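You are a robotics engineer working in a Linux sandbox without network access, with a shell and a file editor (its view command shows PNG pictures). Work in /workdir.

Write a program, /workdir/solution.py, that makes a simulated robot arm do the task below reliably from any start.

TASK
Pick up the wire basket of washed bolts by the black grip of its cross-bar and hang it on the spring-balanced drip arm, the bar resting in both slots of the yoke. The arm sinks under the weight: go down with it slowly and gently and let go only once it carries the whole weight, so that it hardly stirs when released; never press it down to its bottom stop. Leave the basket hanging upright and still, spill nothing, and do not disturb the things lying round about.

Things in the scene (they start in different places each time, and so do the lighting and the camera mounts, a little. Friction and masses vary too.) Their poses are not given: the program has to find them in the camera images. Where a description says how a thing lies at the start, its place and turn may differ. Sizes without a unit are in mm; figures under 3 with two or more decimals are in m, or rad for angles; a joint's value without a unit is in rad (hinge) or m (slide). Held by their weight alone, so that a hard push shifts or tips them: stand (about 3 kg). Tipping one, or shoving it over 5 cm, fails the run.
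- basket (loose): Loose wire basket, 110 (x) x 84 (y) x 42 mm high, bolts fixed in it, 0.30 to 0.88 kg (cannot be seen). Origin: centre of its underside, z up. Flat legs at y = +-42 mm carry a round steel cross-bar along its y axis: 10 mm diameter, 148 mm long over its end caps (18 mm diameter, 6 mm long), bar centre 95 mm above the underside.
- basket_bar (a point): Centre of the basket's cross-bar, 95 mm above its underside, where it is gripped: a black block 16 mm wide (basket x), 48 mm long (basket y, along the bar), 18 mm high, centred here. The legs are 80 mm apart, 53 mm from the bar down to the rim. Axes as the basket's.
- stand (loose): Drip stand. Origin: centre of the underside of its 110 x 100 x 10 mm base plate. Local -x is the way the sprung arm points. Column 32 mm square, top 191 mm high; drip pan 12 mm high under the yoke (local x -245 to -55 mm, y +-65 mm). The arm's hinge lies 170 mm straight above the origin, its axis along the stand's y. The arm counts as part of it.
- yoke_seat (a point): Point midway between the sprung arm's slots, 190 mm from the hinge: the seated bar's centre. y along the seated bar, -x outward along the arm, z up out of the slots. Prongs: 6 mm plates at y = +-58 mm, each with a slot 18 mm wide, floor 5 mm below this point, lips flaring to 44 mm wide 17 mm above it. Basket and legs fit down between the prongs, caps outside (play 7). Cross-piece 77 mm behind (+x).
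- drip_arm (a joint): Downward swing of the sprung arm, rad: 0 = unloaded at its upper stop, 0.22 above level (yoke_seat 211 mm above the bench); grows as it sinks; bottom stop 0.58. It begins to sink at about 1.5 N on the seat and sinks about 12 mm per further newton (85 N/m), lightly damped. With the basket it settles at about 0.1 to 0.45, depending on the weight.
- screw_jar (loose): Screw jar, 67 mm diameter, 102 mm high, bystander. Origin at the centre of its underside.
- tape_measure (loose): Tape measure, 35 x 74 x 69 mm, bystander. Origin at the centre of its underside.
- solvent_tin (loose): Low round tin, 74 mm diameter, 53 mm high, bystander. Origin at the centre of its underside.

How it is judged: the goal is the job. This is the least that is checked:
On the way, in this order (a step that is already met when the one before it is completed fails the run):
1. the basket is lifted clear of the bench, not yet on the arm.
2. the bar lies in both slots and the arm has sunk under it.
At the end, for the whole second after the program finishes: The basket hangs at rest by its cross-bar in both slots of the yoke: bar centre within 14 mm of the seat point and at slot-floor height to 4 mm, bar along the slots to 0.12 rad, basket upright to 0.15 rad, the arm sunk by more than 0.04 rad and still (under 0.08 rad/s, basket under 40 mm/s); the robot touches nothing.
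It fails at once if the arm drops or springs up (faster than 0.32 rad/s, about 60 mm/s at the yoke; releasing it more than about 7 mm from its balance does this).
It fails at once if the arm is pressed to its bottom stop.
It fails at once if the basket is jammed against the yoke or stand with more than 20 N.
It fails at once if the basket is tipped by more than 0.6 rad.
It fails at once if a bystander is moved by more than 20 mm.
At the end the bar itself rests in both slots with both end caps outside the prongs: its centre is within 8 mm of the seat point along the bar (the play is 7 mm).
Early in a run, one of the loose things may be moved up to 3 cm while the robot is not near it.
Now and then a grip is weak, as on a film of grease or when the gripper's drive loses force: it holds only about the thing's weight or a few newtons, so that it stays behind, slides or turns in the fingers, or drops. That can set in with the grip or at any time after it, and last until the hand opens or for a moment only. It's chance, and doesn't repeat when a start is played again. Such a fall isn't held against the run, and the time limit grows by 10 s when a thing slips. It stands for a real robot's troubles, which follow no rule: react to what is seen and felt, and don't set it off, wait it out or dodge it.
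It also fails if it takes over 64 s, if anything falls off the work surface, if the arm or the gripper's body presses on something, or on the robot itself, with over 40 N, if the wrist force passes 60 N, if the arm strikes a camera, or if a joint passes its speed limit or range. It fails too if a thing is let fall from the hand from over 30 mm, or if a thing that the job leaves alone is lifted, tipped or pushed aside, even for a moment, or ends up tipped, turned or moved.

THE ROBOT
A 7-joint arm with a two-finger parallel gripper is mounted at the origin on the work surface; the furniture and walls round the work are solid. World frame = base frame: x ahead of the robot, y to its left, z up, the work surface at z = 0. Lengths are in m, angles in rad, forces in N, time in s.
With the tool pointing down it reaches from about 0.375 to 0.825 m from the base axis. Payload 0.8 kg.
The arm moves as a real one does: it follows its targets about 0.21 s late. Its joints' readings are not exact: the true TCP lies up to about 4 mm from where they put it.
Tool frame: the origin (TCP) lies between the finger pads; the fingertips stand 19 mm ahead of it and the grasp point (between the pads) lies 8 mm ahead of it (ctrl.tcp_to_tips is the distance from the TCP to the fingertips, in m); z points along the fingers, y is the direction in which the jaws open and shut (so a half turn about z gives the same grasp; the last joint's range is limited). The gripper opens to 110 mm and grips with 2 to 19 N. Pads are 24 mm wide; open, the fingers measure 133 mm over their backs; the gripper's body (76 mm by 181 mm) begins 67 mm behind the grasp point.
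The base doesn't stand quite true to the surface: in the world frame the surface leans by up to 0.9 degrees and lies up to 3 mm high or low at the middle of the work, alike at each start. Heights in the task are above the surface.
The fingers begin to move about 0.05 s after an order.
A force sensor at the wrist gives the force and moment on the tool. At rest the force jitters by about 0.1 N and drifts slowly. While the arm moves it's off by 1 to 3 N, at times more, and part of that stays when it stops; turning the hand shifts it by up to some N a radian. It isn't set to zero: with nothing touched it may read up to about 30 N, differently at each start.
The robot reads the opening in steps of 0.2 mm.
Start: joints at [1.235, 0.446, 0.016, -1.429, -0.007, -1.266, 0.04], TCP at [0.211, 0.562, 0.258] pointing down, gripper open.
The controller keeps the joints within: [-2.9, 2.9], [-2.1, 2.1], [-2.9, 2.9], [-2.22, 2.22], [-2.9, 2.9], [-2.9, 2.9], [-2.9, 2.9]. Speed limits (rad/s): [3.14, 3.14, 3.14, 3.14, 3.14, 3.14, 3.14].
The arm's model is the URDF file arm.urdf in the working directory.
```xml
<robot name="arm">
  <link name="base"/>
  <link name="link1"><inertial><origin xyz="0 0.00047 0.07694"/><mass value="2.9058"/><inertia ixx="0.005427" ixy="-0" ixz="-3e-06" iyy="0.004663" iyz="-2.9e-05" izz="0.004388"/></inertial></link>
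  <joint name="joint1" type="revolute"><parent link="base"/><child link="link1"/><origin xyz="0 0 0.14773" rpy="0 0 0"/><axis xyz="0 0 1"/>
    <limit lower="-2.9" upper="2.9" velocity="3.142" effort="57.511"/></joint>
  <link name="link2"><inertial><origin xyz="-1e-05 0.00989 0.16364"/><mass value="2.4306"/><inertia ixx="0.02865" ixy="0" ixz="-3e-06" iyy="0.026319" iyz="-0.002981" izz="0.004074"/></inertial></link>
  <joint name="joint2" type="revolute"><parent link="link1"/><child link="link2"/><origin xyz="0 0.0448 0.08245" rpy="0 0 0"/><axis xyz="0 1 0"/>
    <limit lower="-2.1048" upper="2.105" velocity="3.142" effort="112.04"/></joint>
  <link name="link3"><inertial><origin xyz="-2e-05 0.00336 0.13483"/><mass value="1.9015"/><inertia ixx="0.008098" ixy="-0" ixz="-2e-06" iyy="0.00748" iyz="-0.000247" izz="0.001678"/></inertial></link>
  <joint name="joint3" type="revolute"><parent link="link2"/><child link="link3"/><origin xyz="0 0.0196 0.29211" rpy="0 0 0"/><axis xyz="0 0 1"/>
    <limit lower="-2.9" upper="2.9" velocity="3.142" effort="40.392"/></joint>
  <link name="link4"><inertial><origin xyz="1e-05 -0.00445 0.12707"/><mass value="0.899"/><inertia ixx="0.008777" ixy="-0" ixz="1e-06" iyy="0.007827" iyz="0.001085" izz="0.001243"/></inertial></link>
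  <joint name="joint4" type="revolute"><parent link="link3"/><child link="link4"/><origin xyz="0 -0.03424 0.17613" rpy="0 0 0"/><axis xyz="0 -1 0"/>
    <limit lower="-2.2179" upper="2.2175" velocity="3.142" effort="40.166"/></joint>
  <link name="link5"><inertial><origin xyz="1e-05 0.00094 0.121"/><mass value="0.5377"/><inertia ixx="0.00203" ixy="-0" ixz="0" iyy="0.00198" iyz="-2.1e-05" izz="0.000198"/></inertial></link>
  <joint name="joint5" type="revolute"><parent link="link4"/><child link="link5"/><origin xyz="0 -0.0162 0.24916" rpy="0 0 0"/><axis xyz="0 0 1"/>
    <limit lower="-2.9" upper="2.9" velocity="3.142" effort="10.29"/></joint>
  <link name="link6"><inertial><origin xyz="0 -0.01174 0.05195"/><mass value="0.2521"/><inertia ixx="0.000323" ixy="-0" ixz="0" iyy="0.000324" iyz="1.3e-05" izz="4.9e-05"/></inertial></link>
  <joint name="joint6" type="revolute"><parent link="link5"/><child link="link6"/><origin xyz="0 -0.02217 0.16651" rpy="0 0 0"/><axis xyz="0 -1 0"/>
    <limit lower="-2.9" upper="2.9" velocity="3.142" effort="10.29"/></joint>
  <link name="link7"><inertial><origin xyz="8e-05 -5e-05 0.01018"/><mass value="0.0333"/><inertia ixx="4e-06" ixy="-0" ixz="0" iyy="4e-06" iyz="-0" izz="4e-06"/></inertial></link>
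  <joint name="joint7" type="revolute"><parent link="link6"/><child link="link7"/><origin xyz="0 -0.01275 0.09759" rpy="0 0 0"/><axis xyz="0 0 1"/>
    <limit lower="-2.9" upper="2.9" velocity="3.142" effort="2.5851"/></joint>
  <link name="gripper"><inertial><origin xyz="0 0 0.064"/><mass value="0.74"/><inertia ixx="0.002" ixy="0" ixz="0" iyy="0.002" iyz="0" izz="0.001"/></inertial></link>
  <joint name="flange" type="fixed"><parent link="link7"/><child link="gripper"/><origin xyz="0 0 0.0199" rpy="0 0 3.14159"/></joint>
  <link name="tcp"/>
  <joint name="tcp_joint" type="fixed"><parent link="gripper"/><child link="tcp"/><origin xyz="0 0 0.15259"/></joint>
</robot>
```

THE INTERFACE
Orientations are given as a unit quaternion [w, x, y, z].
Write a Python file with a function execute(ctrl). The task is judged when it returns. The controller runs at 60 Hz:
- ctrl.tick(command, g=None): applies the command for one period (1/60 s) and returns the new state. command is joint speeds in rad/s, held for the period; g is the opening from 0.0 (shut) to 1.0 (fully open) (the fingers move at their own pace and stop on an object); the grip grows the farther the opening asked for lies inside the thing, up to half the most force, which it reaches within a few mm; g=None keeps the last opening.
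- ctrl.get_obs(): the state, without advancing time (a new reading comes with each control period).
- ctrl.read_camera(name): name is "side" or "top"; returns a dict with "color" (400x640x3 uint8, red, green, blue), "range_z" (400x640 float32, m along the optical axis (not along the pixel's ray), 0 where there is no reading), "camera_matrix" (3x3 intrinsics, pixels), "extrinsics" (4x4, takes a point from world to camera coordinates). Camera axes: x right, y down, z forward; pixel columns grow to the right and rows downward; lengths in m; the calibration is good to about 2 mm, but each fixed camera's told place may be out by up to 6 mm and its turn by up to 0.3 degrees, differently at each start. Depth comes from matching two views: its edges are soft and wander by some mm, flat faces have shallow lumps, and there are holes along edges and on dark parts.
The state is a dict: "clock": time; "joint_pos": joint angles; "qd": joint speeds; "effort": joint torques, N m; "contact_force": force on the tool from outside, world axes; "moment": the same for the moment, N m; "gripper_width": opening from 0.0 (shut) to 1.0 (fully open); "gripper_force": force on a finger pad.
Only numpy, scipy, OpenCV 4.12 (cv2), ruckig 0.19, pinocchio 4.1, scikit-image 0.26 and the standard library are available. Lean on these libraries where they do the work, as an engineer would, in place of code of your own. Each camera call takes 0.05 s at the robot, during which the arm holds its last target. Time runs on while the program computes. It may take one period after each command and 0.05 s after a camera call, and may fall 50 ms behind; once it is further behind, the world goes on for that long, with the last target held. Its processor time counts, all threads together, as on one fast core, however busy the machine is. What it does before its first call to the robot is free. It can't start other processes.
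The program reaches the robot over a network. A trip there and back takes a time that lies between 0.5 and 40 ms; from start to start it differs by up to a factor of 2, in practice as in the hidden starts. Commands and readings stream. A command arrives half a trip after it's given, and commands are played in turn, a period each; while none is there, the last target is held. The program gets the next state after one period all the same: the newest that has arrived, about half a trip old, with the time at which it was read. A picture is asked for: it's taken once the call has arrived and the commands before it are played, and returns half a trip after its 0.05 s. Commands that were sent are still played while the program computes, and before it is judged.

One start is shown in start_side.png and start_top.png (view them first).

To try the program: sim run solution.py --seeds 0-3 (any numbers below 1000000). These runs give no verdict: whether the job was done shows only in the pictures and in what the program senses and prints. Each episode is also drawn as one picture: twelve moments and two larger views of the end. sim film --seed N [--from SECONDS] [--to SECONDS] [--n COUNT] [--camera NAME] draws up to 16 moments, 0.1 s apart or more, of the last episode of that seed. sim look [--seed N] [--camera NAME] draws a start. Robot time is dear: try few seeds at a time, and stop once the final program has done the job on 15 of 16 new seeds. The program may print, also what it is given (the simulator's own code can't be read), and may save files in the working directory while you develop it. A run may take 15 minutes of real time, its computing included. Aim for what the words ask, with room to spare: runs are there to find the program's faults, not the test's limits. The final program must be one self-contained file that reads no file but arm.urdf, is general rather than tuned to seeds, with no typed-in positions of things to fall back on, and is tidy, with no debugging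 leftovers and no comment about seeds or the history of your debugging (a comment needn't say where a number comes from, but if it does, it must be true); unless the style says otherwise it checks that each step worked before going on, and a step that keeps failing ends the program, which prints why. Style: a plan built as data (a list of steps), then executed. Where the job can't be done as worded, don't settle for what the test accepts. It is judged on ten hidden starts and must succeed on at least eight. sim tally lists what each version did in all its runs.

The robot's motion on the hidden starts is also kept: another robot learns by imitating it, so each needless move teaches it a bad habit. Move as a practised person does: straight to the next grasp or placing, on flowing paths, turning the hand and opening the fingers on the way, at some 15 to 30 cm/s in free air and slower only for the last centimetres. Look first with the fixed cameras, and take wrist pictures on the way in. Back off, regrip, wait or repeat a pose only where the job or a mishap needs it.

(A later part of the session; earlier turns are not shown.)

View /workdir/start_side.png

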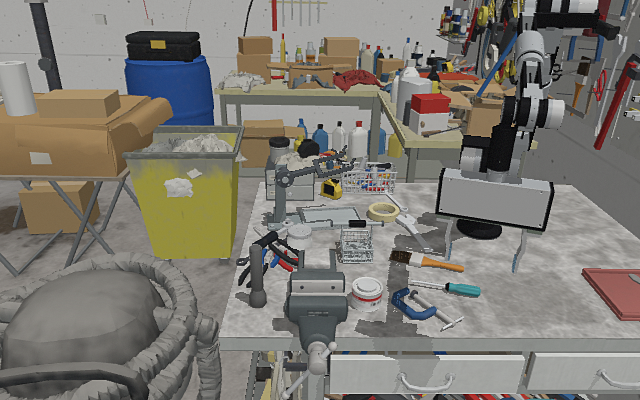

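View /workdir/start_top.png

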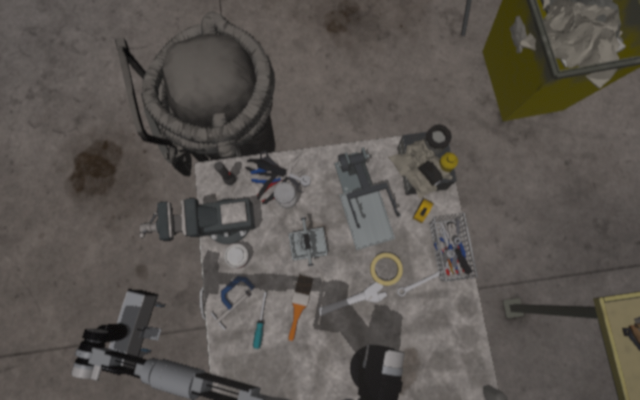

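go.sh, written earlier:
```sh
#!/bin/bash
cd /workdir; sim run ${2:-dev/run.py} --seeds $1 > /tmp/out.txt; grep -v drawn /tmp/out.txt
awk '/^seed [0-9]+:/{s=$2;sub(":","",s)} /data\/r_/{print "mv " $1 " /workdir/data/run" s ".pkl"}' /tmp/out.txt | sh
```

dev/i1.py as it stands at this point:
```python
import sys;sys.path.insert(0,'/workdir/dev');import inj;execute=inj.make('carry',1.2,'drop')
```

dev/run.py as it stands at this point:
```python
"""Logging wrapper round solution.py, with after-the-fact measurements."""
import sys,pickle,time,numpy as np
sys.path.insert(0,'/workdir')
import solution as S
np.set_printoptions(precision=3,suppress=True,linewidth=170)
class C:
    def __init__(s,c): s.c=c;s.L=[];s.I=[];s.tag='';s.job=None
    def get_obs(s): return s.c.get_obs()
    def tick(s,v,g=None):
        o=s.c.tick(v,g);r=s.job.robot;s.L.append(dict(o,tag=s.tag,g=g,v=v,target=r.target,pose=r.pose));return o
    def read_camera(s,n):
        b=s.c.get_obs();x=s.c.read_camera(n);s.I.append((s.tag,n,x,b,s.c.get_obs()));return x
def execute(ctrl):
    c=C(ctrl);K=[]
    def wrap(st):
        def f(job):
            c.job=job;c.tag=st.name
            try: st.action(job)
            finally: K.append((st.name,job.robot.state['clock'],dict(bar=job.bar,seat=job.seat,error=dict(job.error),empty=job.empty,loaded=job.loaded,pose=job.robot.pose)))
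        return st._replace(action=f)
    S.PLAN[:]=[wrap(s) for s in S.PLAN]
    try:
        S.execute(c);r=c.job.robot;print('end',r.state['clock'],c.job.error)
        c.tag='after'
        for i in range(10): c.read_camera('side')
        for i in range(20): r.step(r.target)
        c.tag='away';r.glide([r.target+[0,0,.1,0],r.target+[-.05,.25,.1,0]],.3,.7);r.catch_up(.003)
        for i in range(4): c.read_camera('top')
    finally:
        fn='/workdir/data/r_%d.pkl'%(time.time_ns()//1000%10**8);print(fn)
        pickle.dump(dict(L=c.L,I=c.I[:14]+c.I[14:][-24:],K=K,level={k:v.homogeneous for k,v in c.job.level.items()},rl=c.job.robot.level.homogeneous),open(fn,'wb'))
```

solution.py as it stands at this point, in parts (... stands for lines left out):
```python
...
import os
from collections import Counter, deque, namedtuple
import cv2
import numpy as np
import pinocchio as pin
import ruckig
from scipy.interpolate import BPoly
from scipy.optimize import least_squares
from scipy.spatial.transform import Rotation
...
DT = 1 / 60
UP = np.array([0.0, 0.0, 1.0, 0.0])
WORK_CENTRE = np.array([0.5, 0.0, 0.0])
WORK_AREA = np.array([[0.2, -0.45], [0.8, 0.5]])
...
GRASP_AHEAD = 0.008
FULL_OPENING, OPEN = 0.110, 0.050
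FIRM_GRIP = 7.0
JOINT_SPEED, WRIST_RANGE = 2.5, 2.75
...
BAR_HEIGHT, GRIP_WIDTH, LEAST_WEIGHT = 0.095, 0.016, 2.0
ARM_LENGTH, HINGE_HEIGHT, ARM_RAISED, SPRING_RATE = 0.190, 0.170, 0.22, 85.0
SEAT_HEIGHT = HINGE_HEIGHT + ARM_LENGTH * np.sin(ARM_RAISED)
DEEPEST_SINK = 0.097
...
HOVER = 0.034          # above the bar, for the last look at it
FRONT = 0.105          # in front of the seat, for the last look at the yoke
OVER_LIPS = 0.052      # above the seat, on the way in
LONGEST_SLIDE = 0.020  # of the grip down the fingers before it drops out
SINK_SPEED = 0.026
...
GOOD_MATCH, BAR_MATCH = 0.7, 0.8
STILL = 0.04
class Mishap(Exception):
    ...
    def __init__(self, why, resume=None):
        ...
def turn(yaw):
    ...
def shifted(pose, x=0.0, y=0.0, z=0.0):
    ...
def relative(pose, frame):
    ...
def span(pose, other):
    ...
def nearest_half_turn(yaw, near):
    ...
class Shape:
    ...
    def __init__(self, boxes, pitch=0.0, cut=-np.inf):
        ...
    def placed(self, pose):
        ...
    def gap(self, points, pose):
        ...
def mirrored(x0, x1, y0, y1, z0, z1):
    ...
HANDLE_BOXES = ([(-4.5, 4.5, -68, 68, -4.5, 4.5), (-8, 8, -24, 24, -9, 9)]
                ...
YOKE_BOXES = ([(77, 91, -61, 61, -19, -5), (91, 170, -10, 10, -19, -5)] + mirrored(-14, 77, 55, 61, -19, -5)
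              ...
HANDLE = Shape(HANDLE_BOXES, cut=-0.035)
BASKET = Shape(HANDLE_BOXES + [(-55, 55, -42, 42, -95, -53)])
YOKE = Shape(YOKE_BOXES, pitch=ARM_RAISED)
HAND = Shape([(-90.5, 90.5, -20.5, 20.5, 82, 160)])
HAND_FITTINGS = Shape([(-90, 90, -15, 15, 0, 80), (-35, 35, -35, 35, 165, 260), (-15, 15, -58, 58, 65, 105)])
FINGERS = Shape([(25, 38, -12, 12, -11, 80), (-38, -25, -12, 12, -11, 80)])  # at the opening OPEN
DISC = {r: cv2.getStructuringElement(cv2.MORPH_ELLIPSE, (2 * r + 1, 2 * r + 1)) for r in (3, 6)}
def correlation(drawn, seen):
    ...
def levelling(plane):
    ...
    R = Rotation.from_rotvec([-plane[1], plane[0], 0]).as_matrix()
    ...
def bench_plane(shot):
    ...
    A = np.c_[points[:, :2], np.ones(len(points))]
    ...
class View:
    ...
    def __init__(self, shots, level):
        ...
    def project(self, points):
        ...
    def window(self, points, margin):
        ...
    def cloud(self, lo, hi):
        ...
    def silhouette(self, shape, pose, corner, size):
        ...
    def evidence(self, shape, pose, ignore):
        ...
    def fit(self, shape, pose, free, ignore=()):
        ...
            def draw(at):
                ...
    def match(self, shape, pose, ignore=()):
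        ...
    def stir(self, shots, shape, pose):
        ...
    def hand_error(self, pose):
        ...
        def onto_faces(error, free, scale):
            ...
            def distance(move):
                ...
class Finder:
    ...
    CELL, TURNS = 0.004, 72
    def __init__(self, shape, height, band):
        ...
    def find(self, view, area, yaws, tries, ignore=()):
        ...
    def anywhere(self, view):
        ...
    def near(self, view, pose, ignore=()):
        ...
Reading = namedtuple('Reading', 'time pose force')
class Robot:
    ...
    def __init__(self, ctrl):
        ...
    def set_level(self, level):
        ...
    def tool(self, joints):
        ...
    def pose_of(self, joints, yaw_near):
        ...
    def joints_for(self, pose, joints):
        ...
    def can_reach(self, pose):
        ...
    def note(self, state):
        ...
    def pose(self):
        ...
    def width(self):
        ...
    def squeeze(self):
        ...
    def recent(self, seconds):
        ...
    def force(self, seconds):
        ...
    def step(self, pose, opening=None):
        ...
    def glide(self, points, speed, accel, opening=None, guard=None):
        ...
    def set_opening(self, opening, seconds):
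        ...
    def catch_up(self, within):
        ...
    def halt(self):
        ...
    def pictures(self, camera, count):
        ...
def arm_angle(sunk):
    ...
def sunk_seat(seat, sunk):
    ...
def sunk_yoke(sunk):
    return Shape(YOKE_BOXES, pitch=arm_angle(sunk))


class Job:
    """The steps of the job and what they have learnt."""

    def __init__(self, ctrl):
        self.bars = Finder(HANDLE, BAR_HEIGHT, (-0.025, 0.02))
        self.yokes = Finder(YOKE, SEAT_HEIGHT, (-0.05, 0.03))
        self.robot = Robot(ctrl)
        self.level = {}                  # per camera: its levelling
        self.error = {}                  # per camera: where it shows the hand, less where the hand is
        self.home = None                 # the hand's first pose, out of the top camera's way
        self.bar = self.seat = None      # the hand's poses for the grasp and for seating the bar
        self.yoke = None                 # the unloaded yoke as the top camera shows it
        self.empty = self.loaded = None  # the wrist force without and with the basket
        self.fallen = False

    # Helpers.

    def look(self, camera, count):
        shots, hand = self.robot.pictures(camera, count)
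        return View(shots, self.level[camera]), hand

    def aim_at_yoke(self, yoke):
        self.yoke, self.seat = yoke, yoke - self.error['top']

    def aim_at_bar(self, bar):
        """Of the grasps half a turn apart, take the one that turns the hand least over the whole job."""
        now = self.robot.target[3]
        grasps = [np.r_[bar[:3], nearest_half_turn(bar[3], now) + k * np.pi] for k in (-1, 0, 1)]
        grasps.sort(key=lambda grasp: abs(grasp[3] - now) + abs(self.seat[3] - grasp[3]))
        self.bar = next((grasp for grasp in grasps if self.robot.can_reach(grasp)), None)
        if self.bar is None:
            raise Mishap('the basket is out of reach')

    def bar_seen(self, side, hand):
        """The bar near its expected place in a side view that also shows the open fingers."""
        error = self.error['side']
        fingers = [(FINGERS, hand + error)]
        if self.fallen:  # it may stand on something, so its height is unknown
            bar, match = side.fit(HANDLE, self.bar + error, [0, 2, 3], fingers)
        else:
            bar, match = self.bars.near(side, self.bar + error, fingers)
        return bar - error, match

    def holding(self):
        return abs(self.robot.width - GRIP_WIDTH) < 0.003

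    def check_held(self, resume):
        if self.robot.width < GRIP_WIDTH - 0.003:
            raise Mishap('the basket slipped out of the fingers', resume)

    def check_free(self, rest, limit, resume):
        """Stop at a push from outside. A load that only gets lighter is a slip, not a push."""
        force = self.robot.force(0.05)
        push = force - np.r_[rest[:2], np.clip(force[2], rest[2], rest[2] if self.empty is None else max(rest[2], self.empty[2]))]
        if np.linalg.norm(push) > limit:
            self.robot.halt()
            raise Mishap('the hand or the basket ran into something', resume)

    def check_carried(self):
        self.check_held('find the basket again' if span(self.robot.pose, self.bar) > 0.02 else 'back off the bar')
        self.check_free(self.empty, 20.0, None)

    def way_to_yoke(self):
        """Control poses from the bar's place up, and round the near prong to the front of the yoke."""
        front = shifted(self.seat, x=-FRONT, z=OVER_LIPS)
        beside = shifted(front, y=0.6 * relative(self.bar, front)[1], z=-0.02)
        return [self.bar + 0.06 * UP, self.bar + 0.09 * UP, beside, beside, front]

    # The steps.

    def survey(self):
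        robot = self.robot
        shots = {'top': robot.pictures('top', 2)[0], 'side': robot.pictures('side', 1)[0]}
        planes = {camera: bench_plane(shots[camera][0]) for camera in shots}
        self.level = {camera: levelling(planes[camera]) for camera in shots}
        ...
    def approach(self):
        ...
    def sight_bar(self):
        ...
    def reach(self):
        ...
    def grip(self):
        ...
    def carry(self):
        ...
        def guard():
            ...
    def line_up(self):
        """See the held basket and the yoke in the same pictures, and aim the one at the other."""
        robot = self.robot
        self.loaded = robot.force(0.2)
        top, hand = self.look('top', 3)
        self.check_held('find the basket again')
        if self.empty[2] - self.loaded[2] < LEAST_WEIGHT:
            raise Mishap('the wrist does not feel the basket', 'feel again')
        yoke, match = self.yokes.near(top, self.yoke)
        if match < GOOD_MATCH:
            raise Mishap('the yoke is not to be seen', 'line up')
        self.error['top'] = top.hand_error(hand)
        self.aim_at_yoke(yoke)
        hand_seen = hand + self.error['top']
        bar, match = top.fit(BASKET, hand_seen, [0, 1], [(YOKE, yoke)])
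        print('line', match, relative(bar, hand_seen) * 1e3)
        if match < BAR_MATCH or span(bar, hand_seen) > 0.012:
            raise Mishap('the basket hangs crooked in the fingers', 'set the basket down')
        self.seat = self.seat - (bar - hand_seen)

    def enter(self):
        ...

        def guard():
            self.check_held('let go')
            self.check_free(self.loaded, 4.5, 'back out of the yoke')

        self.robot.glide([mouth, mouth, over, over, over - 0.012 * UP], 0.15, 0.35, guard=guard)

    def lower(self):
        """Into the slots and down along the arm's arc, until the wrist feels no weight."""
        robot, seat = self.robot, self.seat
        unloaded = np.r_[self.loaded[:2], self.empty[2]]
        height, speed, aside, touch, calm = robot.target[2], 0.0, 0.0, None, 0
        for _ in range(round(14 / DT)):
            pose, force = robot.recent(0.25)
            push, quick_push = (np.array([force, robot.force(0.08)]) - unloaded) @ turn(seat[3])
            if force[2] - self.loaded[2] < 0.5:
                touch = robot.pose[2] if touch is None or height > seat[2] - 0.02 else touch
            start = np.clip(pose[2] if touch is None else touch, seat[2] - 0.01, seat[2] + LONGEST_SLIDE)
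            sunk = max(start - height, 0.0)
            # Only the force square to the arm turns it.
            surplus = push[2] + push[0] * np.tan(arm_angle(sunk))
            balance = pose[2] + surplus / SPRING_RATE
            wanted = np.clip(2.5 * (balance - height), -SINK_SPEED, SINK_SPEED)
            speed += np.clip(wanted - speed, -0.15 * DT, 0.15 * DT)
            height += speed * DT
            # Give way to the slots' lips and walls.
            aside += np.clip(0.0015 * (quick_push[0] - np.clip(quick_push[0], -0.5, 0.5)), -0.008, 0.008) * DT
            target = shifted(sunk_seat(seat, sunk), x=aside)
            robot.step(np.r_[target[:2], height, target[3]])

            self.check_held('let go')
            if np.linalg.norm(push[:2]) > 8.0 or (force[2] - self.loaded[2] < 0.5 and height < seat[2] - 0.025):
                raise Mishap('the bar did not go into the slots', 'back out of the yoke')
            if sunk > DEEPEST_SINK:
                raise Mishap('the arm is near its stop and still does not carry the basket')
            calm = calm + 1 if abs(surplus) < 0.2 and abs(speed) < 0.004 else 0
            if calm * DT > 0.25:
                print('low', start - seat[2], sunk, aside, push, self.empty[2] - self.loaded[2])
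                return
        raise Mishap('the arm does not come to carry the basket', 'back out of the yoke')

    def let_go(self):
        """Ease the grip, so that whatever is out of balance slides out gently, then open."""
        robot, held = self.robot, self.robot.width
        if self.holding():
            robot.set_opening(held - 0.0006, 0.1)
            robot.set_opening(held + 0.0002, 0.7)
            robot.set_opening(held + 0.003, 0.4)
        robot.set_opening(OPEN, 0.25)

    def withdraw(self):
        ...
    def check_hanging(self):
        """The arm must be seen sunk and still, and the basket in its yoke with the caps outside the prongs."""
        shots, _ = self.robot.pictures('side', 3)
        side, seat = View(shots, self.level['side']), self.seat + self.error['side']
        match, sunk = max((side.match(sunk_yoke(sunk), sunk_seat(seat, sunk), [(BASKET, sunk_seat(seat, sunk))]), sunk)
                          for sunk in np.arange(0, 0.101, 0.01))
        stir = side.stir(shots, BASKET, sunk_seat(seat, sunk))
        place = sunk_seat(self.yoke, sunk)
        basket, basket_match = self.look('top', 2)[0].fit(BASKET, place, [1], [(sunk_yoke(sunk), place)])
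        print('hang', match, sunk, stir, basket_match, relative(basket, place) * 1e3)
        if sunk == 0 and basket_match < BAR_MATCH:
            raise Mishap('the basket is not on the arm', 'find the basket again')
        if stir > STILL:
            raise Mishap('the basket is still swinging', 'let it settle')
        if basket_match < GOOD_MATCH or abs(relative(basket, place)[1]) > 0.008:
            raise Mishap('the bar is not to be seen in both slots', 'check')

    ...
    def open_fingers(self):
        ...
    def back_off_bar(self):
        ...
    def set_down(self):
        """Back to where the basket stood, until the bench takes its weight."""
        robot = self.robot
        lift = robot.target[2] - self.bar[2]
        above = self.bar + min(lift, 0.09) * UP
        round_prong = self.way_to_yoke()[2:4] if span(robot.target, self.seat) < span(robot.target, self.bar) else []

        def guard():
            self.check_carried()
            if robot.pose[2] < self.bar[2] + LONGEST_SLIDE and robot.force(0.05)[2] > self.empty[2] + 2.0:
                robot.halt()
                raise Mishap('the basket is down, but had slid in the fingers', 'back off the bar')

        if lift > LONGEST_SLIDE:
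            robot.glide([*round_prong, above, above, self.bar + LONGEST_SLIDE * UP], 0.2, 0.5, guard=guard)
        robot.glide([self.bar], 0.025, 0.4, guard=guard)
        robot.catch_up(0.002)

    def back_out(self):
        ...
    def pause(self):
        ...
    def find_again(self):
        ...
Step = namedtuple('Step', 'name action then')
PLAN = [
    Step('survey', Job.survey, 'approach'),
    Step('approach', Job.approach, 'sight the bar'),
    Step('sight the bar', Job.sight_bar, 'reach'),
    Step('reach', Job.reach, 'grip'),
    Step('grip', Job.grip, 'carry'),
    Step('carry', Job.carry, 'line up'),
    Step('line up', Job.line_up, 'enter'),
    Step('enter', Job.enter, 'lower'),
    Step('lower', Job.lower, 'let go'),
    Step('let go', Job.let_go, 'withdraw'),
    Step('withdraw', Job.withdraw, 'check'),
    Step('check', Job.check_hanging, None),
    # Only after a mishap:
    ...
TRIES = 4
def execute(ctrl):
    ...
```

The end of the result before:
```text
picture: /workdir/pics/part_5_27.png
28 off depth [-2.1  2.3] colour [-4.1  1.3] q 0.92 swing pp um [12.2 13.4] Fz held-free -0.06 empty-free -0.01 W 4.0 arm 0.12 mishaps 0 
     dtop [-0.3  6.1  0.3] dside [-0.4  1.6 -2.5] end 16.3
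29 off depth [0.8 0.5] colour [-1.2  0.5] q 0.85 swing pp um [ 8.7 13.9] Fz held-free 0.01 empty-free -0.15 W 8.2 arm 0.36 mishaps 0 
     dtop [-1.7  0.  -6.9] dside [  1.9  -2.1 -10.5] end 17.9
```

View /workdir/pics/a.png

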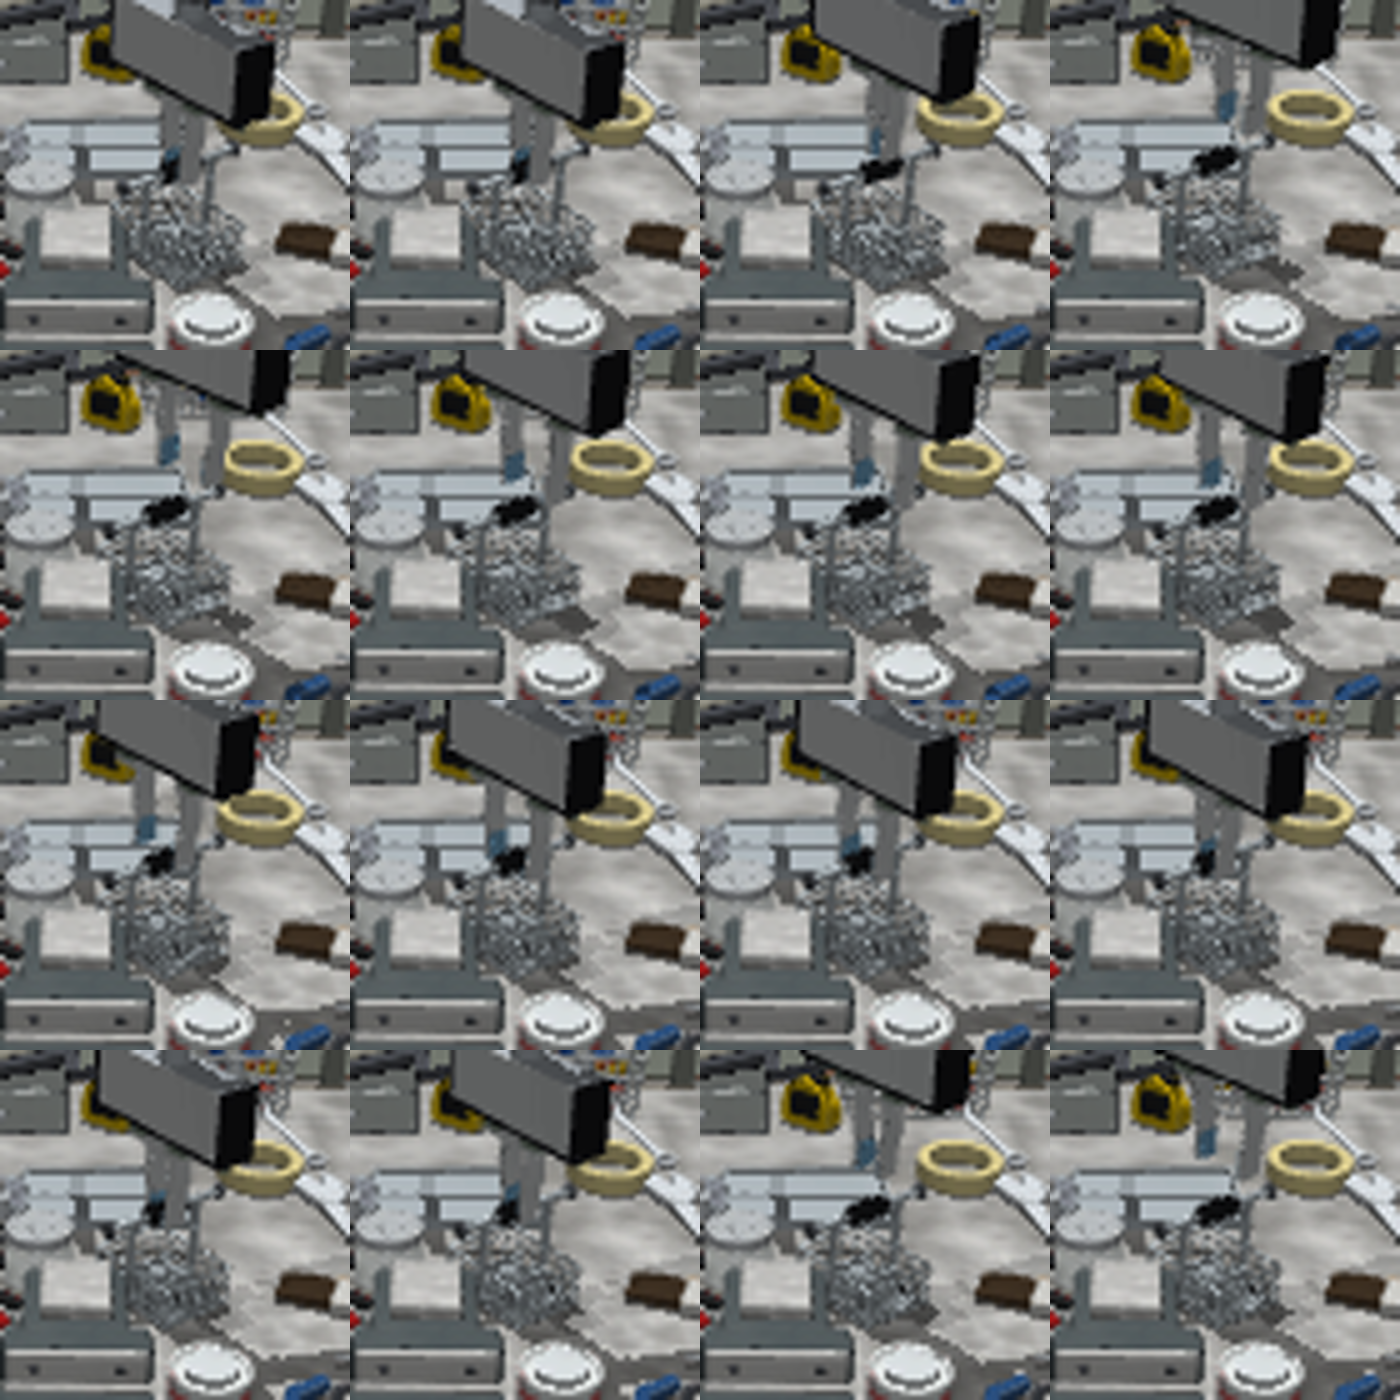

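```bash
cd /workdir; python3 - <<'E'
s=open('solution.py').read()
def rep(a,b):
    global s
    assert s.count(a)==1,(s.count(a),a); s=s.replace(a,b)
def between(a,b,new):
    global s
    i=s.index(a);j=s.index(b,i);s=s[:i]+new+s[j:]
between("    def check_free(","    def check_carried",'''    def check_free(self, rest, limit, resume, weight=0.0):
        """Stop at a push from outside. Losing up to `weight` of the load is a slip, not a push."""
        push = self.robot.force(0.05) - rest
        push[2] -= np.clip(push[2], 0.0, weight)
        if np.linalg.norm(push) > limit:
            self.robot.halt()
            raise Mishap('the hand or the basket ran into something', resume)

''')
rep("self.check_free(self.empty, 20.0, None)","self.check_free(self.empty, 25.0, None)")
rep("4.5, 'back out of the yoke')","4.5, 'back out of the yoke', self.weight)")
rep("    def holding(self):",'''    @property
    def weight(self):
        return self.empty[2] - self.loaded[2]

    def holding(self):''')
rep("if self.empty[2] - self.loaded[2] < LEAST_WEIGHT","if self.weight < LEAST_WEIGHT")
between("    def lower(","    def let_go",'''    def lower(self):
        """Into the slots and down along the arm's arc, until the wrist feels no weight."""
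        robot, seat = self.robot, self.seat
        unloaded = np.r_[self.loaded[:2], self.empty[2]]
        height = touch = robot.target[2]
        speed = aside = calm = 0.0
        for _ in range(round(14 / DT)):
            pose, force = robot.recent(0.25)
            push, quick_push = (np.array([force, robot.force(0.08)]) - unloaded) @ turn(seat[3])
            seated = force[2] - self.loaded[2] > 0.8
            if not seated:
                touch = pose[2]
            sunk = max(np.clip(touch, seat[2] - 0.01, seat[2] + LONGEST_SLIDE) - height, 0.0)

            # Head for the height at which the spring will carry it all. Only force square to the arm counts.
            surplus = push[2] + push[0] * np.tan(arm_angle(sunk))
            balance = pose[2] + surplus / SPRING_RATE
            wanted = np.clip(2.5 * (balance - height), -SINK_SPEED, SINK_SPEED)
            speed += np.clip(wanted - speed, -0.15 * DT, 0.15 * DT)
            height += speed * DT
            # Give way to the slots' lips and walls.
            aside += np.clip(0.0015 * (quick_push[0] - np.clip(quick_push[0], -0.5, 0.5)), -0.008, 0.008) * DT
            robot.step(np.r_[shifted(sunk_seat(seat, sunk), x=aside)[:2], height, seat[3]])

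            self.check_held('let go')
            if np.linalg.norm(push[:2]) > 8.0 or (not seated and height < seat[2] - 0.025):
                raise Mishap('the bar did not go into the slots', 'back out of the yoke')
            if sunk > DEEPEST_SINK:
                raise Mishap('the arm is near its stop and still does not carry the basket')
            calm = calm + DT if abs(surplus) < 0.2 and abs(speed) < 0.004 else 0.0
            if calm > 0.25:
                print(f'The arm has sunk {1000 * sunk:.0f} mm; of {self.weight:.1f} N the hand bears {-surplus:.2f} N.')
                return
        raise Mishap('the arm does not come to carry the basket', 'back out of the yoke')

''')
import re
s=re.sub(r"        print\('(sight|confirm|line|again|hang)'.*\n","",s)
rep("[1]) > 0.008:\n            raise Mishap('the bar is not to be seen in both slots', 'check')\n","[1]) > 0.009:\n            raise Mishap('the bar is not to be seen in both slots', 'check')\n")
rep("        match, sunk = max((side.match(sunk_yoke(sunk), sunk_seat(seat, sunk), [(BASKET, sunk_seat(seat, sunk))]), sunk)\n                          for sunk in np.arange(0, 0.101, 0.01))\n        stir = side.stir(shots, BASKET, sunk_seat(seat, sunk))\n",
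"        sunk = max(np.arange(0, 0.101, 0.01),\n                   key=lambda s: side.match(sunk_yoke(s), sunk_seat(seat, s), [(BASKET, sunk_seat(seat, s))]))\n")
rep("if stir > STILL:","if side.stir(shots, BASKET, sunk_seat(seat, sunk)) > STILL:")
s=s.replace("basket, basket_match =","basket, match =").replace("basket_match","match")
rep("if sunk == 0 and match < BAR_MATCH:","if sunk == 0:")
open('solution.py','w').write(s)
E
cat > dev/mc.py <<'E'
import sys;sys.path.insert(0,'/workdir')
import numpy as np,solution as S
from scipy.interpolate import BPoly
rng=np.random.default_rng(0)
def pts(sh,d=.008):
    return np.vstack([np.array(np.meshgrid(*[np.linspace(a,b,int((b-a)/d)+2) for a,b in B])).reshape(3,-1).T for B in sh.boxes])@sh.pitch.T
Y=pts(S.YOKE,.006);H=S.Shape([(-90.5,90.5,-21,21,67,160),(-15,15,-56,56,65,105),(-38,38,-12,12,-11,80)])
class C:
    def get_obs(c): return dict(joint_pos=np.array([1.235,.446,.016,-1.429,-.007,-1.266,.04]),clock=0,contact_force=np.zeros(3))
j=S.Job(C());home=j.robot.target;R=[]
for i in range(400):
    b=np.array([rng.uniform(.385,.455),rng.uniform(.125,.265),.095,rng.uniform(-1.57,1.57)]);y=np.array([rng.uniform(.425,.475),rng.uniform(-.092,-.035),S.SEAT_HEIGHT,rng.uniform(-.06,.33)])
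    a=rng.uniform(0,6.3);(b if i%2 else y)[:2]+=.028*np.array([np.cos(a),np.sin(a)])
    j.seat=y;j.aim_at_bar(b);P=Y@S.turn(y[3]).T+y[:3];hv=j.bar+S.HOVER*S.UP
    def cl(cp,sh): return min(np.linalg.norm(sh.gap(P,p),axis=1).min() for p in BPoly(np.array(cp)[:,None],[0,1])(np.linspace(0,1,30)))
    cp=[j.bar,*j.way_to_yoke()];q=j.robot.joints
    for p in np.vstack([np.linspace(home,j.bar,12),BPoly(np.array(cp)[:,None],[0,1])(np.linspace(0,1,30))]): q=j.robot.joints_for(p,q);m=locals().get('m',0*q);m=np.maximum(m,abs(q))
    R.append([cl([home,np.r_[hv[:2],home[2],hv[3]],hv],H),cl([hv,j.bar],H),cl(cp,H),cl(cp,S.BASKET)])
R=np.array(R)*1e3;print('approach, reach, carry hand, carry basket');print(np.percentile(R,[0,1,5,50],axis=0).round(0),m.round(2))
E
python3 dev/mc.py
```

```text
approach, reach, carry hand, carry basket
[[  0.   0.   0.   0.]
 [ 19.  19.  13.   0.]
 [ 41.  41.  30.  17.]
 [124. 124.  46.  29.]] [1.24 0.48 0.02 2.21 0.01 1.27 2.69]
```

```bash
cd /workdir; cat > dev/mc2.py <<'E'
exec(open('dev/mc.py').read().split('for i in range(400)')[0])
C_=[]
for i in range(300):
    b=np.array([rng.uniform(.385,.455),rng.uniform(.125,.265),.095,rng.uniform(-1.57,1.57)]);y=np.array([rng.uniform(.425,.475),rng.uniform(-.092,-.035),S.SEAT_HEIGHT,rng.uniform(-.06,.33)])
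    a=rng.uniform(0,6.3);(b if i%2 else y)[:2]+=.028*np.array([np.cos(a),np.sin(a)]);j.seat=y;j.aim_at_bar(b);C_.append((j.bar,y))
def old(b,y): j.bar,j.seat=b,y;return j.way_to_yoke()
def new(k,z,k2,z2):
  def f(b,y):
    front=S.shifted(y,x=-S.FRONT,z=S.OVER_LIPS);r=S.relative(b,front)
    return [b+.06*S.UP,b+.08*S.UP,S.shifted(front,y=k*r[1],z=z),S.shifted(front,y=k2*r[1],z=z2),S.shifted(front,y=.3*r[1]),front]
  return f
for name,f in(('old',old),('a',new(.9,-.07,.8,-.03)),('b',new(1,-.05,.7,-.02))):
  R=[]
  for b,y in C_:
    P=Y@S.turn(y[3]).T+y[:3];T=BPoly(np.array([b,*f(b,y)])[:,None],[0,1])(np.linspace(0,1,30));q=j.robot.joints;q4=[]
    for p in np.vstack([np.linspace(home,b,12),T]): q=j.robot.joints_for(p,q);q4.append(abs(q[3]))
    d=[np.linalg.norm(S.BASKET.gap(P,p),axis=1).min() for p in T]
    R.append([min(np.linalg.norm(H.gap(P,p),axis=1).min() for p in T),min(d),max(q4[13:]),q4[11],np.argmin(d)/1e3,*S.relative(b,y)[:2],b[3]/1e3])
  R=np.array(R)*1e3;print(name,np.percentile(R[:,:4],[0,1,5,50,99,100],axis=0).round(0).T,R[np.argsort(R[:,1])[:4]].round(1),sep='\n')
E
python3 dev/mc2.py
```

```text
old
[[   0.    6.   28.   46.   48.   48.]
 [   0.    0.   13.   28.   32.   32.]
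 [1965. 1975. 2014. 2088. 2188. 2197.]
 [1805. 1814. 1872. 1980. 2129. 2150.]]
[[2.1400e+01 0.0000e+00 2.0712e+03 2.0257e+03 1.2000e+01 5.8000e+00
  1.5070e+02 7.0000e-01]
 [2.2900e+01 0.0000e+00 2.1042e+03 1.9669e+03 1.7000e+01 5.0200e+01
  1.8490e+02 1.5000e+00]
 [2.2800e+01 0.0000e+00 2.0693e+03 1.9928e+03 1.2000e+01 3.9000e+00
  1.5400e+02 4.0000e-01]
 [1.5400e+01 0.0000e+00 2.0854e+03 1.9341e+03 1.4000e+01 6.3300e+01
  1.6310e+02 1.2000e+00]]
a
[[   0.    8.   34.   47.   49.   49.]
 [   7.   12.   27.   30.   30.   31.]
 [1962. 1981. 2026. 2106. 2217. 2229.]
 [1805. 1814. 1872. 1980. 2129. 2150.]]
[[2.5300e+01 7.0000e+00 2.0971e+03 2.0257e+03 1.2000e+01 5.8000e+00
  1.5070e+02 7.0000e-01]
 [1.9200e+01 8.0000e+00 2.1168e+03 1.9341e+03 1.4000e+01 6.3300e+01
  1.6310e+02 1.2000e+00]
 [3.1800e+01 8.7000e+00 2.1113e+03 1.9827e+03 1.2000e+01 4.2100e+01
  1.5790e+02 3.0000e-01]
 [2.9000e+01 1.1700e+01 2.0819e+03 1.9928e+03 1.2000e+01 3.9000e+00
  1.5400e+02 4.0000e-01]]
b
[[   0.    8.   36.   48.   49.   49.]
 [   7.   13.   25.   30.   30.   31.]
 [1959. 1972. 2018. 2097. 2203. 2215.]
 [1805. 1814. 1872. 1980. 2129. 2150.]]
[[1.9200e+01 6.5000e+00 2.1031e+03 1.9341e+03 1.5000e+01 6.3300e+01
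  1.6310e+02 1.2000e+00]
 [2.8300e+01 8.8000e+00 2.0836e+03 2.0257e+03 1.2000e+01 5.8000e+00
  1.5070e+02 7.0000e-01]
 [3.6200e+01 1.0600e+01 2.0972e+03 1.9827e+03 1.2000e+01 4.2100e+01
  1.5790e+02 3.0000e-01]
 [3.1400e+01 1.3000e+01 2.0707e+03 1.9928e+03 1.1000e+01 3.9000e+00
  1.5400e+02 4.0000e-01]]
```

```bash
cd /workdir; python3 - <<'E'
s=open('solution.py').read()
def rep(a,b):
    global s
    assert s.count(a)==1,(s.count(a),a); s=s.replace(a,b)
i=s.index("        beside = shifted(front");j=s.index("\n    # The steps.")
s=s[:i]+'''        aside = relative(self.bar, front)[1]
        return [self.bar + 0.06 * UP, self.bar + 0.08 * UP, shifted(front, y=aside, z=-0.05),
                shifted(front, y=0.7 * aside, z=-0.02), shifted(front, y=0.3 * aside), front]
'''+s[j:]
rep("        round_prong = self.way_to_yoke()[2:4] if span(robot.target, self.seat) < span(robot.target, self.bar) else []\n",
"        by_yoke = span(robot.target, self.seat) < span(robot.target, self.bar)\n        round_prong = self.way_to_yoke()[-2:1:-1] if by_yoke else []\n")
open('solution.py','w').write(s)
E
sed -i "s/I=c.I\[:14\]+c.I\[14:\]\[-24:\]/I=c.I[-28:]/" dev/run.py
cat > dev/i5.py <<'E'
import sys;sys.path.insert(0,'/workdir/dev');import run;S=run.S
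f=S.Job.bar_seen;n=[0]
def g(self,side,hand):
    b,m=f(self,side,hand);n[0]+=1
    return (S.shifted(b,y=.018) if n[0]<=2 else b),m
S.Job.bar_seen=g;execute=run.execute
E
cat > dev/i6.py <<'E'
import sys;sys.path.insert(0,'/workdir/dev');import run;S=run.S
class C(run.C):
    n=0
    def tick(s,v,g=None):
        o=super().tick(v,g)
        if s.tag=='enter':
            s.n+=1
            if 50<s.n<58: o=dict(o,contact_force=o['contact_force']+[-7,0,0])
        return o
run.C=C;execute=run.execute
E
dev/go.sh 30 dev/i5.py; dev/go.sh 31 dev/i6.py; python3 dev/fin.py 30 31; cat solution.py | sed -n '1,70p;395,720p'
```

```text
seed 30: ran (30.72 s, 0.56 s of it while the program computed)
  peaks (forces smoothed over 0.04 s; joint_speed as a share of its limit): {'wrist_N': 4.57, 'joint_speed': 0.5}
  printed:
    8.0 s, line up: the basket hangs crooked in the fingers
    The arm has sunk 27 mm; of 3.9 N the hand bears 0.02 N.
    The basket hangs on the drip arm.
    end 26.1333 {'top': array([-0.005, -0.006,  0.001,  0.   ]), 'side': array([ 0.007, -0.001,  0.003,  0.   ])}
    /workdir/data/r_97926063.pkl
1 run
seed 31: ran (23.26 s, 0.47 s of it while the program computed)
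  peaks (forces smoothed over 0.04 s; joint_speed as a share of its limit): {'wrist_N': 6.16, 'joint_speed': 0.25}
  printed:
    8.3 s, enter: the hand or the basket ran into something
    The arm has sunk 42 mm; of 5.4 N the hand bears 0.08 N.
    The basket hangs on the drip arm.
    end 18.6667 {'top': array([0.007, 0.002, 0.003, 0.   ]), 'side': array([-0.004, -0.008,  0.003,  0.   ])}
    /workdir/data/r_35230846.pkl
1 run
30 off depth [ 0.8 -0.2] colour [-2.2  1.3] q 0.91 swing pp um [10.3  9.9] Fz held-free -0.02 empty-free -0.00 W 3.9 arm 0.15 mishaps 7 
     dtop [-4.9 -5.9  0.8] dside [ 7.  -1.2  2.5] end 26.1
31 off depth [ 1.4 -0. ] colour [-2.6 -1.5] q 0.91 swing pp um [15.3  8.3] Fz held-free -0.10 empty-free -0.03 W 5.4 arm 0.22 mishaps 3 
     dtop [6.5 2.  3.1] dside [-3.9 -8.2  3.4] end 18.7
"""Hang the wire basket on the spring-balanced drip arm.

A pose is (x, y, z, yaw) in a frame levelled to the bench. For the hand it is the grasp point and
the direction of the jaws, for the basket the middle of its bar, for the yoke its seat.
The cameras are too far out of true to aim by, so every fine move is measured against the hand or
the held basket in the same picture. The plan is the list PLAN at the end of the file.
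"""
import os
from collections import Counter, deque, namedtuple

import cv2
import numpy as np
import pinocchio as pin
import ruckig
from scipy.interpolate import BPoly
from scipy.optimize import least_squares
from scipy.spatial.transform import Rotation

cv2.setNumThreads(1)

DT = 1 / 60
UP = np.array([0.0, 0.0, 1.0, 0.0])
WORK_CENTRE = np.array([0.5, 0.0, 0.0])
WORK_AREA = np.array([[0.2, -0.45], [0.8, 0.5]])

# The robot.
GRASP_AHEAD = 0.008
FULL_OPENING, OPEN = 0.110, 0.050
FIRM_GRIP = 7.0
JOINT_SPEED, WRIST_RANGE = 2.5, 2.75

# The things.
BAR_HEIGHT, GRIP_WIDTH, LEAST_WEIGHT = 0.095, 0.016, 2.0
ARM_LENGTH, HINGE_HEIGHT, ARM_RAISED, SPRING_RATE = 0.190, 0.170, 0.22, 85.0
SEAT_HEIGHT = HINGE_HEIGHT + ARM_LENGTH * np.sin(ARM_RAISED)
DEEPEST_SINK = 0.097

# The moves.
HOVER = 0.034          # above the bar, for the last look at it
FRONT = 0.105          # in front of the seat, for the last look at the yoke
OVER_LIPS = 0.052      # above the seat, on the way in
LONGEST_SLIDE = 0.020  # of the grip down the fingers before it drops out
SINK_SPEED = 0.026

# Seeing.
GOOD_MATCH, BAR_MATCH = 0.7, 0.8
STILL = 0.04


class Mishap(Exception):
    """A step did not work; the plan goes on at the step named `resume`, or ends if there is none."""

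    def __init__(self, why, resume=None):
        super().__init__(why)
        self.resume = resume


def turn(yaw):
    c, s = np.cos(yaw), np.sin(yaw)
    return np.array([[c, -s, 0.0], [s, c, 0.0], [0.0, 0.0, 1.0]])


def shifted(pose, x=0.0, y=0.0, z=0.0):
    """A pose moved along its own axes."""
    return pose + np.r_[turn(pose[3]) @ [x, y, z], 0.0]


def relative(pose, frame):
    """The place of a pose along the axes of another."""
    return (pose - frame)[:3] @ turn(frame[3])
        u = np.linspace(0, 1, 200)
        length = np.r_[0, np.linalg.norm(np.diff(curve(u), axis=0) * [1, 1, 1, 0.1], axis=1).cumsum()]
        wish, timing = ruckig.InputParameter(1), ruckig.Trajectory(1)
        wish.target_position = [length[-1]]
        wish.max_velocity, wish.max_acceleration, wish.max_jerk = [speed], [accel], [5 * accel]
        ruckig.Ruckig(1).calculate(wish, timing)
        first, last = self.opening, self.opening if opening is None else opening
        for share in np.linspace(0, 1, int(timing.duration / DT) + 2)[1:]:
            along = timing.at_time(share * timing.duration)[0][0]
            self.step(curve(np.interp(along, length, u)), first + (last - first) * min(2 * share, 1))
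            if guard:
                guard()

    def set_opening(self, opening, seconds):
        for between in np.linspace(self.opening, opening, round(seconds / DT) + 1)[1:]:
            self.step(self.target, between)

    def catch_up(self, within):
        """Hold the target until the hand, which lags behind it, is close to it."""
        for _ in range(60):
            if np.linalg.norm((self.pose - self.target)[:3]) < within:
                break
            self.step(self.target)

    def halt(self):
        """Stop where the hand is now rather than where it has been sent."""
        for pose in np.linspace(self.target, self.pose, 7)[1:]:
            self.step(pose)

    def pictures(self, camera, count):
        """Some pictures, and the mean pose of the hand when they were taken."""
        shots, poses = [], []
        for _ in range(count):
            before = self.readings[-1]
            shots.append(self.ctrl.read_camera(camera))
            self.note(self.ctrl.get_obs())
            after = self.readings[-1]
            poses.append(after.pose + (before.pose - after.pose) * 0.05 / max(after.time - before.time, 0.05))
        return shots, np.mean(poses, 0)


# --------------------------------------------------------------------------------------- the job

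def arm_angle(sunk):
    """The drip arm's angle above level when its seat has sunk so far."""
    return np.arcsin((SEAT_HEIGHT - sunk - HINGE_HEIGHT) / ARM_LENGTH)


def sunk_seat(seat, sunk):
    return shifted(seat, x=ARM_LENGTH * (np.cos(ARM_RAISED) - np.cos(arm_angle(sunk))), z=-sunk)


def sunk_yoke(sunk):
    return Shape(YOKE_BOXES, pitch=arm_angle(sunk))


class Job:
    """The steps of the job and what they have learnt."""

    def __init__(self, ctrl):
        self.bars = Finder(HANDLE, BAR_HEIGHT, (-0.025, 0.02))
        self.yokes = Finder(YOKE, SEAT_HEIGHT, (-0.05, 0.03))
        self.robot = Robot(ctrl)
        self.level = {}                  # per camera: its levelling
        self.error = {}                  # per camera: where it shows the hand, less where the hand is
        self.home = None                 # the hand's first pose, out of the top camera's way
        self.bar = self.seat = None      # the hand's poses for the grasp and for seating the bar
        self.yoke = None                 # the unloaded yoke as the top camera shows it
        self.empty = self.loaded = None  # the wrist force without and with the basket
        self.fallen = False

    # Helpers.

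    def look(self, camera, count):
        shots, hand = self.robot.pictures(camera, count)
        return View(shots, self.level[camera]), hand

    def aim_at_yoke(self, yoke):
        self.yoke, self.seat = yoke, yoke - self.error['top']

    def aim_at_bar(self, bar):
        """Of the grasps half a turn apart, take the one that turns the hand least over the whole job."""
        now = self.robot.target[3]
        grasps = [np.r_[bar[:3], nearest_half_turn(bar[3], now) + k * np.pi] for k in (-1, 0, 1)]
        grasps.sort(key=lambda grasp: abs(grasp[3] - now) + abs(self.seat[3] - grasp[3]))
        self.bar = next((grasp for grasp in grasps if self.robot.can_reach(grasp)), None)
        if self.bar is None:
            raise Mishap('the basket is out of reach')

    def bar_seen(self, side, hand):
        """The bar near its expected place in a side view that also shows the open fingers."""
        error = self.error['side']
        fingers = [(FINGERS, hand + error)]
        if self.fallen:  # it may stand on something, so its height is unknown
            bar, match = side.fit(HANDLE, self.bar + error, [0, 2, 3], fingers)
        else:
            bar, match = self.bars.near(side, self.bar + error, fingers)
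        return bar - error, match

    @property
    def weight(self):
        return self.empty[2] - self.loaded[2]

    def holding(self):
        return abs(self.robot.width - GRIP_WIDTH) < 0.003

    def check_held(self, resume):
        if self.robot.width < GRIP_WIDTH - 0.003:
            raise Mishap('the basket slipped out of the fingers', resume)

    def check_free(self, rest, limit, resume, weight=0.0):
        """Stop at a push from outside. Losing up to `weight` of the load is a slip, not a push."""
        push = self.robot.force(0.05) - rest
        push[2] -= np.clip(push[2], 0.0, weight)
        if np.linalg.norm(push) > limit:
            self.robot.halt()
            raise Mishap('the hand or the basket ran into something', resume)

    def check_carried(self):
        self.check_held('find the basket again' if span(self.robot.pose, self.bar) > 0.02 else 'back off the bar')
        self.check_free(self.empty, 25.0, None)

    def way_to_yoke(self):
        """Control poses from the bar's place up, and round the near prong to the front of the yoke."""
        front = shifted(self.seat, x=-FRONT, z=OVER_LIPS)
        aside = relative(self.bar, front)[1]
        return [self.bar + 0.06 * UP, self.bar + 0.08 * UP, shifted(front, y=aside, z=-0.05),
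                shifted(front, y=0.7 * aside, z=-0.02), shifted(front, y=0.3 * aside), front]

    # The steps.

    def survey(self):
        robot = self.robot
        shots = {'top': robot.pictures('top', 2)[0], 'side': robot.pictures('side', 1)[0]}
        planes = {camera: bench_plane(shots[camera][0]) for camera in shots}
        self.level = {camera: levelling(planes[camera]) for camera in shots}
        robot.set_level(levelling((planes['top'] + planes['side']) / 2))
        top = View(shots['top'], self.level['top'])
        self.home, self.error['top'] = robot.target, top.hand_error(robot.pose)
        bar, bar_match = self.bars.anywhere(top)
        yoke, yoke_match = self.yokes.anywhere(top)
        if bar_match < BAR_MATCH or yoke_match < GOOD_MATCH:
            raise Mishap('the basket or the yoke is not to be seen', 'survey')
        self.aim_at_yoke(yoke)
        self.aim_at_bar(bar - self.error['top'])

    def approach(self):
        robot, hover = self.robot, self.bar + HOVER * UP
        above = np.r_[hover[:2], max(robot.target[2], hover[2]), hover[3]]
        robot.glide([above, hover], 0.30, 0.7, OPEN)

    def sight_bar(self):
        """The basket may have been moved: see it and the hand in the same pictures."""
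        self.robot.catch_up(0.008)
        side, hand = self.look('side', 2)
        self.error['side'] = side.hand_error(hand)
        bar, match = self.bar_seen(side, hand)
        if match < GOOD_MATCH:
            raise Mishap('the basket is not under the hand', 'find the basket again')
        self.aim_at_bar(bar)

    def reach(self):
        robot, rest = self.robot, self.robot.force(0.2)
        above = self.bar + HOVER * UP
        robot.glide([above, above, self.bar], 0.07, 0.4, OPEN,
                    guard=lambda: self.check_free(rest, 7.0, 'back off the bar'))
        bar, match = self.bar_seen(*self.look('side', 1))
        if match > GOOD_MATCH and np.linalg.norm(relative(bar, self.bar)[:2]) > 0.011:
            raise Mishap('the grip is not between the fingers', 'back off the bar')

    def grip(self):
        """Close, and meanwhile see whether the stand has been moved."""
        robot = self.robot
        robot.set_opening(GRIP_WIDTH + 0.010, 0.4)
        self.empty = robot.force(0.3)
        robot.set_opening(GRIP_WIDTH - 0.002, 0.25)
        robot.step(robot.target, 0.0)
        yoke, match = self.yokes.near(self.look('top', 1)[0], self.yoke)
        if match > GOOD_MATCH:
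            self.aim_at_yoke(yoke)
        for _ in range(30):
            robot.step(robot.target)
            if robot.squeeze > FIRM_GRIP:
                break
        if not self.holding():
            raise Mishap('the fingers did not close on the grip', 'back off the bar')
        if robot.squeeze < FIRM_GRIP:
            raise Mishap('the grip is weak', 'open the fingers')

    def carry(self):
        robot, squeezes = self.robot, deque([FIRM_GRIP], maxlen=5)

        def guard():
            self.check_carried()
            squeezes.append(robot.squeeze)
            # Nearer the yoke than the basket's old place, going on is the quicker way to be rid of it.
            if max(squeezes) < FIRM_GRIP and span(robot.target, self.bar) < span(robot.target, self.seat):
                raise Mishap('the grip has gone weak', 'set the basket down')

        robot.glide(self.way_to_yoke(), 0.22, 0.4, guard=guard)
        robot.catch_up(0.002)

    def line_up(self):
        """See the held basket and the yoke in the same pictures, and aim the one at the other."""
        robot = self.robot
        self.loaded = robot.force(0.2)
        top, hand = self.look('top', 3)
        self.check_held('find the basket again')
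        if self.weight < LEAST_WEIGHT:
            raise Mishap('the wrist does not feel the basket', 'feel again')
        yoke, match = self.yokes.near(top, self.yoke)
        if match < GOOD_MATCH:
            raise Mishap('the yoke is not to be seen', 'line up')
        self.error['top'] = top.hand_error(hand)
        self.aim_at_yoke(yoke)
        hand_seen = hand + self.error['top']
        bar, match = top.fit(BASKET, hand_seen, [0, 1], [(YOKE, yoke)])
        if match < BAR_MATCH or span(bar, hand_seen) > 0.012:
            raise Mishap('the basket hangs crooked in the fingers', 'set the basket down')
        self.seat = self.seat - (bar - hand_seen)

    def enter(self):
        """In between the prongs, the bar above the lips."""
        over = self.seat + OVER_LIPS * UP
        mouth = shifted(over, x=-0.85 * FRONT)

        def guard():
            self.check_held('let go')
            self.check_free(self.loaded, 4.5, 'back out of the yoke', self.weight)

        self.robot.glide([mouth, mouth, over, over, over - 0.012 * UP], 0.15, 0.35, guard=guard)

    def lower(self):
        """Into the slots and down along the arm's arc, until the wrist feels no weight."""
        robot, seat = self.robot, self.seat
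        unloaded = np.r_[self.loaded[:2], self.empty[2]]
        height = touch = robot.target[2]
        speed = aside = calm = 0.0
        for _ in range(round(14 / DT)):
            pose, force = robot.recent(0.25)
            push, quick_push = (np.array([force, robot.force(0.08)]) - unloaded) @ turn(seat[3])
            seated = force[2] - self.loaded[2] > 0.8
            if not seated:
                touch = pose[2]
            sunk = max(np.clip(touch, seat[2] - 0.01, seat[2] + LONGEST_SLIDE) - height, 0.0)

            # Head for the height at which the spring will carry it all. Only force square to the arm counts.
            surplus = push[2] + push[0] * np.tan(arm_angle(sunk))
            balance = pose[2] + surplus / SPRING_RATE
            wanted = np.clip(2.5 * (balance - height), -SINK_SPEED, SINK_SPEED)
            speed += np.clip(wanted - speed, -0.15 * DT, 0.15 * DT)
            height += speed * DT
            # Give way to the slots' lips and walls.
            aside += np.clip(0.0015 * (quick_push[0] - np.clip(quick_push[0], -0.5, 0.5)), -0.008, 0.008) * DT
            robot.step(np.r_[shifted(sunk_seat(seat, sunk), x=aside)[:2], height, seat[3]])

            self.check_held('let go')
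            if np.linalg.norm(push[:2]) > 8.0 or (not seated and height < seat[2] - 0.025):
                raise Mishap('the bar did not go into the slots', 'back out of the yoke')
            if sunk > DEEPEST_SINK:
                raise Mishap('the arm is near its stop and still does not carry the basket')
            calm = calm + DT if abs(surplus) < 0.2 and abs(speed) < 0.004 else 0.0
            if calm > 0.25:
                print(f'The arm has sunk {1000 * sunk:.0f} mm; of {self.weight:.1f} N the hand bears {-surplus:.2f} N.')
                return
        raise Mishap('the arm does not come to carry the basket', 'back out of the yoke')

    def let_go(self):
        """Ease the grip, so that whatever is out of balance slides out gently, then open."""
        robot, held = self.robot, self.robot.width
        if self.holding():
            robot.set_opening(held - 0.0006, 0.1)
            robot.set_opening(held + 0.0002, 0.7)
            robot.set_opening(held + 0.003, 0.4)
        robot.set_opening(OPEN, 0.25)

    def withdraw(self):
        robot = self.robot
        clear = max(robot.target[2] + 0.07, self.seat[2] + OVER_LIPS)
        robot.glide([np.r_[robot.target[:2], clear, robot.target[3]]], 0.18, 0.5)
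        robot.catch_up(0.004)
        if robot.width < OPEN - 0.005:
            raise Mishap('the fingers did not open')

    def check_hanging(self):
        """The arm must be seen sunk and still, and the basket in its yoke with the caps outside the prongs."""
        shots, _ = self.robot.pictures('side', 3)
        side, seat = View(shots, self.level['side']), self.seat + self.error['side']
        sunk = max(np.arange(0, 0.101, 0.01),
                   key=lambda s: side.match(sunk_yoke(s), sunk_seat(seat, s), [(BASKET, sunk_seat(seat, s))]))
        place = sunk_seat(self.yoke, sunk)
        basket, match = self.look('top', 2)[0].fit(BASKET, place, [1], [(sunk_yoke(sunk), place)])
        if sunk == 0:
            raise Mishap('the basket is not on the arm', 'find the basket again')
        if side.stir(shots, BASKET, sunk_seat(seat, sunk)) > STILL:
            raise Mishap('the basket is still swinging', 'let it settle')
        if match < GOOD_MATCH or abs(relative(basket, place)[1]) > 0.009:
            raise Mishap('the bar is not to be seen in both slots', 'check')

    # Steps for after a mishap.

    def open_fingers(self):
        self.robot.set_opening(OPEN, 0.3)

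    def back_off_bar(self):
        self.open_fingers()
        self.robot.glide([self.bar + HOVER * UP], 0.15, 0.5)

    def set_down(self):
        """Back to where the basket stood, until the bench takes its weight."""
        robot = self.robot
        lift = robot.target[2] - self.bar[2]
        above = self.bar + min(lift, 0.09) * UP
        by_yoke = span(robot.target, self.seat) < span(robot.target, self.bar)
        round_prong = self.way_to_yoke()[-2:1:-1] if by_yoke else []

        def guard():
            self.check_carried()
            if robot.pose[2] < self.bar[2] + LONGEST_SLIDE and robot.force(0.05)[2] > self.empty[2] + 2.0:
                robot.halt()
                raise Mishap('the basket is down, but had slid in the fingers', 'back off the bar')

        if lift > LONGEST_SLIDE:
            robot.glide([*round_prong, above, above, self.bar + LONGEST_SLIDE * UP], 0.2, 0.5, guard=guard)
        robot.glide([self.bar], 0.025, 0.4, guard=guard)
        robot.catch_up(0.002)
```

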